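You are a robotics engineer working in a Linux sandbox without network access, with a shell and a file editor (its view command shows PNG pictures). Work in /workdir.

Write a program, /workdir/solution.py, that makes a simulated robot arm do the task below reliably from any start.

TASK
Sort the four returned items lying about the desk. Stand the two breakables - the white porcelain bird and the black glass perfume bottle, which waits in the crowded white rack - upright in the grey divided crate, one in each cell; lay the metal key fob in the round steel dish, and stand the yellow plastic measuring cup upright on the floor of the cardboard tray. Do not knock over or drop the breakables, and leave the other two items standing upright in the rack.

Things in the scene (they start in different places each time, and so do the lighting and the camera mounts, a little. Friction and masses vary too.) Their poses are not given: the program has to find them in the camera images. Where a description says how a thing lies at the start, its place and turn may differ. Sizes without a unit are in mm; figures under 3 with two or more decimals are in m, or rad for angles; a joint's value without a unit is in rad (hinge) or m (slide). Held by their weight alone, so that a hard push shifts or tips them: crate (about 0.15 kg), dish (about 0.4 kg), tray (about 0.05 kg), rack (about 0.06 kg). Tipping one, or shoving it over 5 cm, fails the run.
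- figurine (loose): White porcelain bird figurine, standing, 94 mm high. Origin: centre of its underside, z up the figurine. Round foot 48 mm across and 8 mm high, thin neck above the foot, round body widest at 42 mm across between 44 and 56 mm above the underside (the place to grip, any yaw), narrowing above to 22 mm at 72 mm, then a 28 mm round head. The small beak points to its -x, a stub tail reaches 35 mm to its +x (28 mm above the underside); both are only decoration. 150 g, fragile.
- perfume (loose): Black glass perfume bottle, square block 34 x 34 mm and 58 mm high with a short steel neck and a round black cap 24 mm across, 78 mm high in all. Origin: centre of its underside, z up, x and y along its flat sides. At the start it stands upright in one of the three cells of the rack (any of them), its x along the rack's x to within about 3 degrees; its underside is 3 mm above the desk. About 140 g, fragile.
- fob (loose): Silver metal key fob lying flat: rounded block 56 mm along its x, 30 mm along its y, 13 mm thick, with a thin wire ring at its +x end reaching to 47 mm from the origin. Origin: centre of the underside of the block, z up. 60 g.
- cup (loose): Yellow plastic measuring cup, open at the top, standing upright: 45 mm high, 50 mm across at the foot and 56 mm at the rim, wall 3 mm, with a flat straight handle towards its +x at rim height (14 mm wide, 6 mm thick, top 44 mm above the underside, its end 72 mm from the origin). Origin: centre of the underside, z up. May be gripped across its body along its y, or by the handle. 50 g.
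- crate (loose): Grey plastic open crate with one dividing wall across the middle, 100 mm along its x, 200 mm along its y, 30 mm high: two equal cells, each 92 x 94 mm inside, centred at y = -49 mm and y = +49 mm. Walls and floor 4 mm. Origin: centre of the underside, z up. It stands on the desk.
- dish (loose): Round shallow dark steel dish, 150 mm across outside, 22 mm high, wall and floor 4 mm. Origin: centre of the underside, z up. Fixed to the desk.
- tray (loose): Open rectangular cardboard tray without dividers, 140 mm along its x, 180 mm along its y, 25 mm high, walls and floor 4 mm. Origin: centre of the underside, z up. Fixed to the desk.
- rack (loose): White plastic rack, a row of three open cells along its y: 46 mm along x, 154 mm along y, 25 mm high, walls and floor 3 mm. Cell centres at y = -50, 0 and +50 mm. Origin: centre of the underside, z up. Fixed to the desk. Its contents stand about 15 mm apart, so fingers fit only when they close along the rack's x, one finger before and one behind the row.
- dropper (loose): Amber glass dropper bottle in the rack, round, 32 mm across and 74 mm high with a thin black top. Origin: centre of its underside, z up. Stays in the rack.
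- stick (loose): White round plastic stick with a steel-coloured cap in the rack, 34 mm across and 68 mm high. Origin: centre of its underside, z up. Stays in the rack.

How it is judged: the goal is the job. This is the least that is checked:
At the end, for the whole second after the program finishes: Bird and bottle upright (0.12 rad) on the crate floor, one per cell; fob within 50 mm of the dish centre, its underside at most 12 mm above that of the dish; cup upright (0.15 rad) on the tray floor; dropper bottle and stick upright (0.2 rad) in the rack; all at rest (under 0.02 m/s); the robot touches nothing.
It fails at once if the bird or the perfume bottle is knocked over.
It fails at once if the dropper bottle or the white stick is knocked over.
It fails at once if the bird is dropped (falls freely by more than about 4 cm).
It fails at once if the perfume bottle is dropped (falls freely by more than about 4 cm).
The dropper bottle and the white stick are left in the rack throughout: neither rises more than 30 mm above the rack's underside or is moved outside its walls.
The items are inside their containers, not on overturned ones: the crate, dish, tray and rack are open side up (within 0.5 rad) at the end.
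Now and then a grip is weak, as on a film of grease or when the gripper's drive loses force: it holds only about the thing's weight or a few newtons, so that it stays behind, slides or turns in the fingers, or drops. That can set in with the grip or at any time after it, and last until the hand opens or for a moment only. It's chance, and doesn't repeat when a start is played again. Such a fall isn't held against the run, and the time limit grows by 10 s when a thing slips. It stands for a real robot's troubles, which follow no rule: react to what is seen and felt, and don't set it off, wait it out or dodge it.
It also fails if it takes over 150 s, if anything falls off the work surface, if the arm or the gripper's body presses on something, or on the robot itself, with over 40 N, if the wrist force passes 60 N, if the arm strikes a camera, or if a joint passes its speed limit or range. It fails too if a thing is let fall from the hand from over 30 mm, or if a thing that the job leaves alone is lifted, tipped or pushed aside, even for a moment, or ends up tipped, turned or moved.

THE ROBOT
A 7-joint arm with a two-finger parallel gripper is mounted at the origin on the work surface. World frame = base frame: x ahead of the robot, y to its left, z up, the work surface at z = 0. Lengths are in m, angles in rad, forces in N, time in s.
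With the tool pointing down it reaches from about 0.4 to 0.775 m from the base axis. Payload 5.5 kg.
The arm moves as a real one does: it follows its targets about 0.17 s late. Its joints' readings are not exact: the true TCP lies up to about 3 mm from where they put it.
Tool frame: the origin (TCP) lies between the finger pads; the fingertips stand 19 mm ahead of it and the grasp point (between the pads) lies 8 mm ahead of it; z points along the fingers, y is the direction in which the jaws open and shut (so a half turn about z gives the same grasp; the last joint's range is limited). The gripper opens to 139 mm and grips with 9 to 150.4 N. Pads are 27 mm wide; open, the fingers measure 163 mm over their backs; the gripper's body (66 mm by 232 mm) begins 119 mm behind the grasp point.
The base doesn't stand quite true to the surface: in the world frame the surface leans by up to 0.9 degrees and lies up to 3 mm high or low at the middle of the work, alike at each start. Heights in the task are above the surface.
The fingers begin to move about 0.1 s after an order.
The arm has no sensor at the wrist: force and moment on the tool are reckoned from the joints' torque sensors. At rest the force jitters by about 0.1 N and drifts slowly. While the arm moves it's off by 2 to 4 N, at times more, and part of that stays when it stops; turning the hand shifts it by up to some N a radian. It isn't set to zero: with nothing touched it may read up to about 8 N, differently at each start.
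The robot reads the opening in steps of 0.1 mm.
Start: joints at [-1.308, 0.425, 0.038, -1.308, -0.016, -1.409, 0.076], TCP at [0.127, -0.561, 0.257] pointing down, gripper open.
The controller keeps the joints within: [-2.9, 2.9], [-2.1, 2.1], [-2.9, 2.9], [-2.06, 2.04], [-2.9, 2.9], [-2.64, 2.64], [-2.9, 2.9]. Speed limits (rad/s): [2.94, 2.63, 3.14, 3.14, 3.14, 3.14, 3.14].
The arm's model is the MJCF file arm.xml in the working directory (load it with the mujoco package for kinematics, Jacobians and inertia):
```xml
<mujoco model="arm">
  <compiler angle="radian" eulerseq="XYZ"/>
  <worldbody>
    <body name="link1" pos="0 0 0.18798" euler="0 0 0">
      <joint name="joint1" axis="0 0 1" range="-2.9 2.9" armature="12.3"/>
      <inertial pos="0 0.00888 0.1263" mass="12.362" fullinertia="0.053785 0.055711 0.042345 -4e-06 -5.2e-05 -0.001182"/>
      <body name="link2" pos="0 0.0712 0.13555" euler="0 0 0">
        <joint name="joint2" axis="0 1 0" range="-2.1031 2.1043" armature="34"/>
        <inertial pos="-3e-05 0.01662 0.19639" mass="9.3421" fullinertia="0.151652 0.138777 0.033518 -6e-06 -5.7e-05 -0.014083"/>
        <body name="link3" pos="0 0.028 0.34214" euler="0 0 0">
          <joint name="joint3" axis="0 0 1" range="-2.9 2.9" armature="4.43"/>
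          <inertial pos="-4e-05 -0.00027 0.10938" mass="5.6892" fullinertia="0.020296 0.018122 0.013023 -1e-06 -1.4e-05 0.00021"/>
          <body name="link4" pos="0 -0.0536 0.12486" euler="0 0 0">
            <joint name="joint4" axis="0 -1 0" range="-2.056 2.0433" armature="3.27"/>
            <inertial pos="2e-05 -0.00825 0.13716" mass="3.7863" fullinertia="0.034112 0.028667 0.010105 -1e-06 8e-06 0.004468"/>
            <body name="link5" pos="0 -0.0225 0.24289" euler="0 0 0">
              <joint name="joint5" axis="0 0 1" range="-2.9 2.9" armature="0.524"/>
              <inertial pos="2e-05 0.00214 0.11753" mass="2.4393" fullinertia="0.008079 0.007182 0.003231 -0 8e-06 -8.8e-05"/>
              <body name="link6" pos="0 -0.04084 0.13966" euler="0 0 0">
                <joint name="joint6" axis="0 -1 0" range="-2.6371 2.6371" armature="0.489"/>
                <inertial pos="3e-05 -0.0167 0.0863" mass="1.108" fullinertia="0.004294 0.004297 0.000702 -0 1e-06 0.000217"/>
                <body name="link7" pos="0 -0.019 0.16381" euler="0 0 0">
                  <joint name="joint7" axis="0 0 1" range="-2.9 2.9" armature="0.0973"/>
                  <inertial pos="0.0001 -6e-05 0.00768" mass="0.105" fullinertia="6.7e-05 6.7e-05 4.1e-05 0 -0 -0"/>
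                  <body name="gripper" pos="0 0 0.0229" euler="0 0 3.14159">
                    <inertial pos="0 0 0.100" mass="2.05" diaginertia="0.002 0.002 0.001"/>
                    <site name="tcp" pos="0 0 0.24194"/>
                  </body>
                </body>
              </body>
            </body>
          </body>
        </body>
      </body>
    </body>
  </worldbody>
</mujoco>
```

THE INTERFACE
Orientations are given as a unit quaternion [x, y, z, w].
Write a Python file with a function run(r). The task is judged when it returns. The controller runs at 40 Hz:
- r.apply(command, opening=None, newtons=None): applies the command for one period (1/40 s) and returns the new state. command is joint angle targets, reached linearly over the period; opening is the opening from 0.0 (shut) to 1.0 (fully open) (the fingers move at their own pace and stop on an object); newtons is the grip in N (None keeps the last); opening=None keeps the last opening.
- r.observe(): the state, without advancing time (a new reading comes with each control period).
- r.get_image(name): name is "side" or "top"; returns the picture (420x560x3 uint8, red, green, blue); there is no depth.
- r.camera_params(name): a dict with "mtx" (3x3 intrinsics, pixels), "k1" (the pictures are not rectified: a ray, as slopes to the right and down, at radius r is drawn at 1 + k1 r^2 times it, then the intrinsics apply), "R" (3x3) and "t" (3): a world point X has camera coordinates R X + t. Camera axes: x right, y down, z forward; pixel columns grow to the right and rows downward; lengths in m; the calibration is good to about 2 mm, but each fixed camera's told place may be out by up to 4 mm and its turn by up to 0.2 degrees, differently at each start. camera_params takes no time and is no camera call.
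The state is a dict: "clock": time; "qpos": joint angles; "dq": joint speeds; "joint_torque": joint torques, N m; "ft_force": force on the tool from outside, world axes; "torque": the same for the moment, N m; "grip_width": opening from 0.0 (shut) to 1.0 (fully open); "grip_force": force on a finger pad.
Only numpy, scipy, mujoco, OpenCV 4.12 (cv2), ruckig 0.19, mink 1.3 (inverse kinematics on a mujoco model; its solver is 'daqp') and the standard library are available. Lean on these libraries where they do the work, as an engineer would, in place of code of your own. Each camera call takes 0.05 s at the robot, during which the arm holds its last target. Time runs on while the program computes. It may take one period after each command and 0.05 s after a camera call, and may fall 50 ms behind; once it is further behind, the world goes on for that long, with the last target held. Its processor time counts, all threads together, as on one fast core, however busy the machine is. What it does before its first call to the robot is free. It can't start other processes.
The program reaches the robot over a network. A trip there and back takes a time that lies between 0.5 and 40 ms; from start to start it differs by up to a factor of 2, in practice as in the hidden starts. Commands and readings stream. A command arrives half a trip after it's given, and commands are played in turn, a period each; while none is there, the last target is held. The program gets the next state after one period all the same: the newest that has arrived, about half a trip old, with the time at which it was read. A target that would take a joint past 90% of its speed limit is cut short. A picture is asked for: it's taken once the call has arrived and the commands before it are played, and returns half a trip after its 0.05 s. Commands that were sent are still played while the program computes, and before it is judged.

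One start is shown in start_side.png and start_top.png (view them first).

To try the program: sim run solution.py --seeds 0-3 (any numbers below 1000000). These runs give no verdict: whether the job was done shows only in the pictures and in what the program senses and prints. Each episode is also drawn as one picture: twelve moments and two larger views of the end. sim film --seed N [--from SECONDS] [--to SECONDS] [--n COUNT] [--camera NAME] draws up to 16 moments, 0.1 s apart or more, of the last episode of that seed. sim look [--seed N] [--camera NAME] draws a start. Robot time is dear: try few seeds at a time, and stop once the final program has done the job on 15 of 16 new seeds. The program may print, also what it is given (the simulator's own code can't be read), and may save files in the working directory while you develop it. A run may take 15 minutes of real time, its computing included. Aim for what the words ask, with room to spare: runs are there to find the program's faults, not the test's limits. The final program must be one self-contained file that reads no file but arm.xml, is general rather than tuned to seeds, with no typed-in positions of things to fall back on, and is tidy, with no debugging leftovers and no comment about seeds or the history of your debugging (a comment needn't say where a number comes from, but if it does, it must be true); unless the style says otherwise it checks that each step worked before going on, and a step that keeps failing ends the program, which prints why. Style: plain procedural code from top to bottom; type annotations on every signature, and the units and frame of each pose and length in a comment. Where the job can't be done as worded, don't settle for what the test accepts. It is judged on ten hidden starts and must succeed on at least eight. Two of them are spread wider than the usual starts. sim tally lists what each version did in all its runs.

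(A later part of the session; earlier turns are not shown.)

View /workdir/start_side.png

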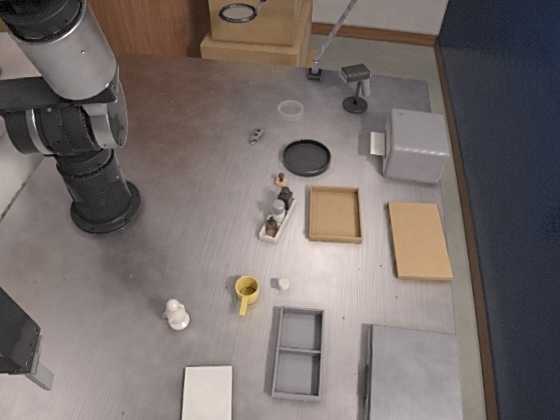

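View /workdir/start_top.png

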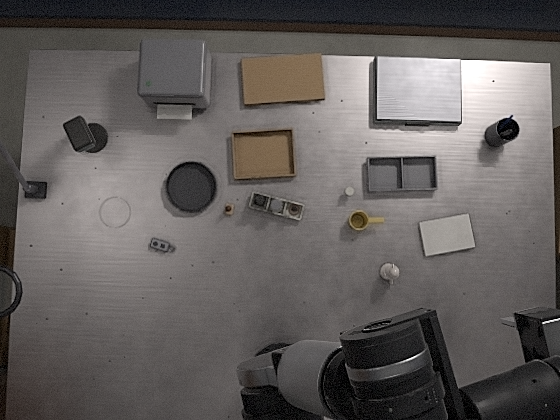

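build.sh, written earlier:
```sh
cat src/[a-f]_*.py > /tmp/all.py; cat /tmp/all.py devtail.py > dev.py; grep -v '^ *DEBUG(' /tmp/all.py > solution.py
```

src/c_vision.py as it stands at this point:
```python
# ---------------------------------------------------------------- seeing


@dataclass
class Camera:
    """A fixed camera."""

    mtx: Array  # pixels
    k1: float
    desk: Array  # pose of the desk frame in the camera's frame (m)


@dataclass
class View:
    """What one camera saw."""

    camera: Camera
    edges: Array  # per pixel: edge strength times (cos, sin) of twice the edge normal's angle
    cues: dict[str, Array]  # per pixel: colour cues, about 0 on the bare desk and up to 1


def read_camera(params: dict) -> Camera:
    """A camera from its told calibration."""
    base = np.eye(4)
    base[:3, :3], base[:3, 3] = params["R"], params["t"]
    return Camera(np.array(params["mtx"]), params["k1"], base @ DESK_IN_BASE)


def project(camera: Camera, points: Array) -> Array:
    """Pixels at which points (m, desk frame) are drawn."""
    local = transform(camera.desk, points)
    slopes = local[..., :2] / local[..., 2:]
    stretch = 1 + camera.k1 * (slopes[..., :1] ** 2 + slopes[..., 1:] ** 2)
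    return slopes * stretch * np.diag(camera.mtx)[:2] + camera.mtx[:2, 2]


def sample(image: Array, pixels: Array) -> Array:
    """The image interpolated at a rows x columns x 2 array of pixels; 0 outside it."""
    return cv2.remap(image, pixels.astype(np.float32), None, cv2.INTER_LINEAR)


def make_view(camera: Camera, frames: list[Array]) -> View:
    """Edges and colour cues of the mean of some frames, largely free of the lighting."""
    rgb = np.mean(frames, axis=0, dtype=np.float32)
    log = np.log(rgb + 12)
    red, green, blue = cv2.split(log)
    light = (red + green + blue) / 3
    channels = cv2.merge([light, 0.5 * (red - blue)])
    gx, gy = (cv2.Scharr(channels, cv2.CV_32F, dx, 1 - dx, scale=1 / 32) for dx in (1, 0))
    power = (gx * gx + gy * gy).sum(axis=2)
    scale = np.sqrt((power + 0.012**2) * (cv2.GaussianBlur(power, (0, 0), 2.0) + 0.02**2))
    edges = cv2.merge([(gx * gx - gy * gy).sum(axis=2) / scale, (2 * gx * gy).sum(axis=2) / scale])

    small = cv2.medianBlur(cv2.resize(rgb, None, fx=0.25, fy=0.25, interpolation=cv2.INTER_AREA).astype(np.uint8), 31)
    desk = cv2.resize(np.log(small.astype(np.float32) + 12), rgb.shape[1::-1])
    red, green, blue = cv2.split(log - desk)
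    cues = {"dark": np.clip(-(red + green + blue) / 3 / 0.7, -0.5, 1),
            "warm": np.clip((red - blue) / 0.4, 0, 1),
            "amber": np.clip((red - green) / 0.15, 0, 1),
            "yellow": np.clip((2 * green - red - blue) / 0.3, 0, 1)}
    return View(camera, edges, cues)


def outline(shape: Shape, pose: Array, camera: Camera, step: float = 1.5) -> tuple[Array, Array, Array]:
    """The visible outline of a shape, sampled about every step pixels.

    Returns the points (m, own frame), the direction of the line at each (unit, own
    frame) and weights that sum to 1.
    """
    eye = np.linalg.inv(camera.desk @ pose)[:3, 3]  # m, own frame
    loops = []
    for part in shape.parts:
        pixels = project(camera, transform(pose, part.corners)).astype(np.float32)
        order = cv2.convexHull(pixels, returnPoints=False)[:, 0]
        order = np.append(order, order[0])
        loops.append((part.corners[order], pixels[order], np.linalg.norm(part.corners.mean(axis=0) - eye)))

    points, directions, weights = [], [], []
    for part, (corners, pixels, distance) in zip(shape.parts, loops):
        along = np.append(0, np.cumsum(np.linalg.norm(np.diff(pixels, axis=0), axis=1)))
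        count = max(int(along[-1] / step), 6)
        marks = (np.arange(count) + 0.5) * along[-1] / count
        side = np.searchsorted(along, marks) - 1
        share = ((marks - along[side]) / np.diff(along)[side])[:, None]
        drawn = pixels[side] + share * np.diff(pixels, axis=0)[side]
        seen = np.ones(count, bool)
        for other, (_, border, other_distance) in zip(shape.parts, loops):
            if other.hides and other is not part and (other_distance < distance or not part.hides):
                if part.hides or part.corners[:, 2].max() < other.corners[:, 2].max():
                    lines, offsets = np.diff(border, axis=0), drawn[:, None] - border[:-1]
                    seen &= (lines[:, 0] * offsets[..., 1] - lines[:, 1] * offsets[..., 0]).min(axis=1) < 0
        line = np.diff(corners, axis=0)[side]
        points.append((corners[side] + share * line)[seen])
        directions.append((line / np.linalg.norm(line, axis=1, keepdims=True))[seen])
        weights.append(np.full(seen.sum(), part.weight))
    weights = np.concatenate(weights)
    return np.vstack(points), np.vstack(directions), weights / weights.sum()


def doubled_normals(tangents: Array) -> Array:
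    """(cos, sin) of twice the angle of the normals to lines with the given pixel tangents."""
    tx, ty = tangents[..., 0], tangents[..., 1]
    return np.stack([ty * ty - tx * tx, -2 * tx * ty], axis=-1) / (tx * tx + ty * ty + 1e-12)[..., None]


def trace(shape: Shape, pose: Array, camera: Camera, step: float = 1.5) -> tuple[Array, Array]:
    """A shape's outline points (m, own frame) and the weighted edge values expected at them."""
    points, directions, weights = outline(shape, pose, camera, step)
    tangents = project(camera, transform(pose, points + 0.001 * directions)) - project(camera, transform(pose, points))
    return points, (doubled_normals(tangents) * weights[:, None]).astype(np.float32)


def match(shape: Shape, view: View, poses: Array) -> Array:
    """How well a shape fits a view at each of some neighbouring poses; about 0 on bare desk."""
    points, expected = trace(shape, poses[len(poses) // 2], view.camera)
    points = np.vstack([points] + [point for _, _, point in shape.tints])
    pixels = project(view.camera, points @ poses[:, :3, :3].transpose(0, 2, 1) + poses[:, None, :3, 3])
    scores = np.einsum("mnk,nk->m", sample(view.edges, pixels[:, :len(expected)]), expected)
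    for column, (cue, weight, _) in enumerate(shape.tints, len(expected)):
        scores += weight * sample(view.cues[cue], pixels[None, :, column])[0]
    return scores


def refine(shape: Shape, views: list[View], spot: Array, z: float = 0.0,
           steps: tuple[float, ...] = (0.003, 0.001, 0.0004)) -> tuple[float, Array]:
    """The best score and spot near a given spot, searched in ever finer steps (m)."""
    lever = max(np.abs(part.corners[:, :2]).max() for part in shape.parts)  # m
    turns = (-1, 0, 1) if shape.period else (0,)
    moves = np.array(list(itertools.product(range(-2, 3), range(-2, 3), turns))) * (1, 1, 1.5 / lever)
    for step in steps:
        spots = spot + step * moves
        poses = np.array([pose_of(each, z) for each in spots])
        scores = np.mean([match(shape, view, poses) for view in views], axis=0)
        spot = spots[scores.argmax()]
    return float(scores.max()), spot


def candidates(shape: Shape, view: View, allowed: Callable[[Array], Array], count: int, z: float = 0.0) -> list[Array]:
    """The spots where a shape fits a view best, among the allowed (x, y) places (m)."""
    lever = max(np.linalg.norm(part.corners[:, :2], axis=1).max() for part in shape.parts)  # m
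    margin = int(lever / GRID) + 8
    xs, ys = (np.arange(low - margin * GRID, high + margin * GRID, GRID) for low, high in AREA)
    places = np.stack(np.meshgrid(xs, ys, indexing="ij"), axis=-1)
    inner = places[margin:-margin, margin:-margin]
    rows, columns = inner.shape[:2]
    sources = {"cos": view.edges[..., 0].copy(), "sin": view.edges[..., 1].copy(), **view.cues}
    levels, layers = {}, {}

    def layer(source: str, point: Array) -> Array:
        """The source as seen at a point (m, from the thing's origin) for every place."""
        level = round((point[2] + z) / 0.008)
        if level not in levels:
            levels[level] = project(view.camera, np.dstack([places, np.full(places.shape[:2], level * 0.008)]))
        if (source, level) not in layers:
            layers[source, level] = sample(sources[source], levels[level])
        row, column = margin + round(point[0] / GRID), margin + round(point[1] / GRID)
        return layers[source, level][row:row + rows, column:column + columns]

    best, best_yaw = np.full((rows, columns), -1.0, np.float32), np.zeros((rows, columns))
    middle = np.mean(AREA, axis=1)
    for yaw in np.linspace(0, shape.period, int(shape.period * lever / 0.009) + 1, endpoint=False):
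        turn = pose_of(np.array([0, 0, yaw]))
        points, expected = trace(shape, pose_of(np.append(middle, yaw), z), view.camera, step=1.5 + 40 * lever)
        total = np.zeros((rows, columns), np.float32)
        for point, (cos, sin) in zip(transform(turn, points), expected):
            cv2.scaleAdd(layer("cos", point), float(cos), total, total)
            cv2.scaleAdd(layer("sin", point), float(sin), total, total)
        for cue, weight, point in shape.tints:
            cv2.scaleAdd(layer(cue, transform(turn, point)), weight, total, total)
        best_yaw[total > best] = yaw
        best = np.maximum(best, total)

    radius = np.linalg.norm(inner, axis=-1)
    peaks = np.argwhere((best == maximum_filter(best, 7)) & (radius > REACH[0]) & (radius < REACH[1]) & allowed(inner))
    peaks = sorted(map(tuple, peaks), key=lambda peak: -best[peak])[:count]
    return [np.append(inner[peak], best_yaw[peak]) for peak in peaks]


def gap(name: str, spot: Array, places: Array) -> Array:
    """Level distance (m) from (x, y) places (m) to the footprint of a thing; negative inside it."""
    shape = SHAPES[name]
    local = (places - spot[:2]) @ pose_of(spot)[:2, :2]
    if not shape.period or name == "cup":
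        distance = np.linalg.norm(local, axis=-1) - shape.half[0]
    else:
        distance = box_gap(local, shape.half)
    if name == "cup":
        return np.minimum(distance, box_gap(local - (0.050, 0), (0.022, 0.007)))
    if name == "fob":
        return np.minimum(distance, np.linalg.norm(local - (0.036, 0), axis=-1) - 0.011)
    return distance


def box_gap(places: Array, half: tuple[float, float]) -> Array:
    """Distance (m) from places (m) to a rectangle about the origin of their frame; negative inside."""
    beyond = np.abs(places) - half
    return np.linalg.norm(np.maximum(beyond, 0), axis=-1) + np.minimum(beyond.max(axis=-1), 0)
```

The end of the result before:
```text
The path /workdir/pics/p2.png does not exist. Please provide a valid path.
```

```bash
cd /workdir; sed -i 's/margin = int(lever \/ GRID) + 8/margin = int((lever + 0.035) \/ GRID)  # grid steps, enough for the tints outside the outline/' src/c_vision.py; sh build.sh; OMP_NUM_THREADS=1 python t5.py
```

View /workdir/pics/p1.png

View /workdir/pics/p2.png

```text
3.2 [1.42, 1.64, 1.2, 1.6, 1.2, 1.21, 0.46, 1.08, 1.01, 0.61] [[60.0, 65.0, 0.52], [74.0, 65.0, 0.56], [48.0, 65.0, 0.43], [52.0, 65.0, 0.46]] v 1.44 q [0.04 2.03 1.41]
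3.2 [1.41, 1.51, 1.16, 1.52, 1.23, 1.08, 0.66, 0.98, 1.35, 0.58] [[60.0, 65.0, 0.57], [74.0, 65.0, 0.5], [48.0, 65.0, 0.5], [52.0, 65.0, 0.45]] v 1.4 q [0.04 1.98 1.25]
3.3 [1.21, 1.49, 0.97, 1.6, 1.21, 1.01, 0.65, 0.86, 1.13, 0.86] [[60.0, 65.0, 0.63], [74.0, 65.0, 0.45], [48.0, 65.0, 0.55], [52.0, 65.0, 0.49]] v 1.83 q [0.04 1.98 1.4 ]
2.9 [1.3, 1.71, 1.06, 1.51, 1.11, 1.19, 0.72, 0.83, 0.86, 0.81] [[60.0, 65.0, 0.53], [74.0, 65.0, 0.54], [48.0, 65.0, 0.45], [52.0, 65.0, 0.47]] v 1.24 q [0.04 1.99 1.24]
3.3 [1.43, 1.58, 1.13, 1.52, 1.12, 1.18, 0.61, 1.03, 1.16, 0.65] [[60.0, 65.0, 0.53], [74.0, 65.0, 0.53], [48.0, 65.0, 0.47], [52.0, 65.0, 0.45]] v 1.7 q [0.04 1.97 1.57]
3.1 [1.4, 1.54, 1.11, 1.51, 1.12, 1.05, 0.42, 1.02, 1.25, 0.85] [[60.0, 98.0, 0.55], [74.0, 65.0, 0.47], [48.0, 65.0, 0.55], [52.0, 65.0, 0.5]] v 1.78 q [0.04 1.93 1.3 ]
3.2 [1.35, 1.61, 1.14, 1.54, 1.11, 1.04, 0.51, 0.93, 0.93, 0.93] [[60.0, 65.0, 0.49], [74.0, 65.0, 0.44], [48.0, 65.0, 0.52], [52.0, 65.0, 0.5]] v 1.32 q [0.04 2.01 1.4 ]
3.2 [1.32, 1.7, 1.17, 1.6, 1.16, 1.02, 0.47, 1.11, 0.99, 0.93] [[60.0, 65.0, 0.44], [74.0, 65.0, 0.45], [48.0, 65.0, 0.56], [52.0, 124.0, 0.54]] v 1.3 q [0.04 2.   1.36]
3.1 [1.22, 1.71, 1.2, 1.48, 1.04, 1.1, 0.52, 1.02, 0.78, 0.91] [[60.0, 65.0, 0.47], [74.0, 65.0, 0.51], [48.0, 65.0, 0.56], [52.0, 65.0, 0.52]] v 2.25 q [0.04 2.02 1.4 ]
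3.5 [1.06, 1.7, 1.09, 1.35, 1.18, 1.05, 0.66, 0.93, 1.44, 0.57] [[60.0, 65.0, 0.5], [74.0, 65.0, 0.55], [48.0, 65.0, 0.46], [52.0, 97.0, 0.55]] v 1.44 q [0.04 1.99 1.33]
2.8 [1.26, 1.62, 1.1, 1.44, 1.05, 0.95, 0.51, 0.85, 0.96, 0.77] [[60.0, 65.0, 0.53], [74.0, 65.0, 0.43], [48.0, 65.0, 0.52], [52.0, 65.0, 0.46]] v 1.27 q [0.04 2.03 0.94]
3.5 [1.37, 1.71, 1.06, 1.43, 1.12, 1.08, 0.65, 1.11, 1.16, 0.69] [[60.0, 65.0, 0.65], [74.0, 65.0, 0.56], [48.0, 65.0, 0.48], [52.0, 65.0, 0.46]] v 1.2 q [0.04 1.94 1.51]
3.1 [1.43, 1.57, 1.2, 1.5, 1.26, 1.23, 0.61, 1.08, 1.36, 0.62] [[60.0, 65.0, 0.49], [74.0, 65.0, 0.48], [48.0, 65.0, 0.51], [52.0, 65.0, 0.45]] v 1.72 q [0.04 1.98 1.22]
3.3 [1.48, 1.71, 1.18, 1.58, 1.2, 1.24, 0.69, 1.0, 0.72, 0.91] [[60.0, 65.0, 0.61], [74.0, 65.0, 0.58], [48.0, 108.0, 0.57], [52.0, 65.0, 0.44]] v 1.7 q [0.04 2.01 1.59]
3.3 [1.15, 1.6, 0.92, 1.72, 1.18, 1.2, 0.78, 0.91, 0.69, 0.82] [[60.0, 65.0, 0.46], [74.0, 65.0, 0.54], [48.0, 65.0, 0.5], [52.0, 65.0, 0.52]] v 1.79 q [0.04 1.94 1.63]
3.2 [1.32, 1.61, 1.04, 1.69, 1.14, 1.16, 0.76, 1.0, 1.06, 0.94] [[60.0, 65.0, 0.51], [74.0, 65.0, 0.46], [48.0, 65.0, 0.45], [52.0, 65.0, 0.54]] v 1.32 q [0.04 2.   1.45]
3.0 [1.3, 1.57, 1.08, 1.7, 1.23, 1.02, 0.93, 0.77, 1.2, 1.0] [[60.0, 108.0, 0.53], [74.0, 65.0, 0.47], [48.0, 65.0, 0.6], [52.0, 98.0, 0.52]] v 1.47 q [0.04 2.   1.29]
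3.1 [1.4, 1.63, 1.08, 1.49, 1.17, 1.17, 0.49, 0.97, 1.26, 0.6] [[60.0, 65.0, 0.48], [74.0, 65.0, 0.44], [48.0, 65.0, 0.53], [52.0, 65.0, 0.59]] v 1.43 q [0.04 2.   1.08]
3.2 [1.32, 1.63, 0.97, 1.72, 1.19, 1.1, 0.48, 0.8, 0.79, 0.86] [[60.0, 65.0, 0.49], [74.0, 65.0, 0.64], [48.0, 65.0, 0.5], [52.0, 65.0, 0.54]] v 1.3 q [0.04 1.87 1.6 ]
3.5 [1.37, 1.59, 1.13, 1.42, 1.27, 1.08, 0.69, 0.98, 1.06, 0.82] [[60.0, 65.0, 0.55], [74.0, 65.0, 0.45], [48.0, 65.0, 0.52], [52.0, 65.0, 0.45]] v 1.69 q [0.04 2.02 1.44]
3.2 [1.17, 1.64, 1.1, 1.49, 1.11, 1.1, 0.59, 0.9, 1.16, 0.97] [[60.0, 65.0, 0.43], [74.0, 65.0, 0.47], [48.0, 65.0, 0.48], [52.0, 65.0, 0.53]] v 1.38 q [0.04 2.02 1.45]
3.3 [1.32, 1.54, 1.0, 1.57, 1.1, 1.02, 0.48, 0.98, 1.12, 0.96] [[60.0, 65.0, 0.52], [74.0, 65.0, 0.49], [48.0, 65.0, 0.6], [52.0, 65.0, 0.44]] v 1.85 q [0.04 2.01 1.38]
3.4 [1.34, 1.65, 1.06, 1.5, 1.08, 1.11, 0.5, 0.87, 1.07, 0.91] [[60.0, 65.0, 0.49], [74.0, 65.0, 0.44], [48.0, 65.0, 0.5], [52.0, 65.0, 0.61]] v 1.51 q [0.04 2.01 1.16]
3.1 [1.42, 1.66, 1.08, 1.61, 1.22, 1.13, 0.54, 1.12, 0.64, 0.84] [[60.0, 65.0, 0.49], [74.0, 65.0, 0.49], [48.0, 65.0, 0.59], [52.0, 65.0, 0.57]] v 1.43 q [0.04 2.02 1.36]
3.3 [1.36, 1.46, 1.14, 1.54, 1.2, 1.01, 0.54, 1.06, 1.07, 0.61] [[60.0, 65.0, 0.5], [74.0, 65.0, 0.53], [48.0, 65.0, 0.45], [52.0, 65.0, 0.56]] v 1.26 q [0.04 2.02 1.09]
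3.2 [1.33, 1.71, 1.17, 1.47, 1.03, 1.08, 0.49, 0.88, 0.68, 0.71] [[60.0, 65.0, 0.52], [74.0, 65.0, 0.51], [48.0, 65.0, 0.47], [52.0, 65.0, 0.5]] v 1.54 q [0.04 2.02 1.48]
2.9 [1.25, 1.71, 0.94, 1.53, 1.24, 1.06, 0.75, 0.82, 1.21, 0.93] [[60.0, 65.0, 0.51], [74.0, 65.0, 0.44], [48.0, 65.0, 0.59], [52.0, 65.0, 0.53]] v 1.31 q [0.04 2.01 0.89]
3.2 [1.4, 1.58, 1.13, 1.53, 1.24, 1.08, 0.51, 0.99, 0.94, 0.91] [[60.0, 65.0, 0.57], [74.0, 65.0, 0.55], [48.0, 65.0, 0.52], [52.0, 65.0, 0.5]] v 1.46 q [0.04 1.85 1.55]
```

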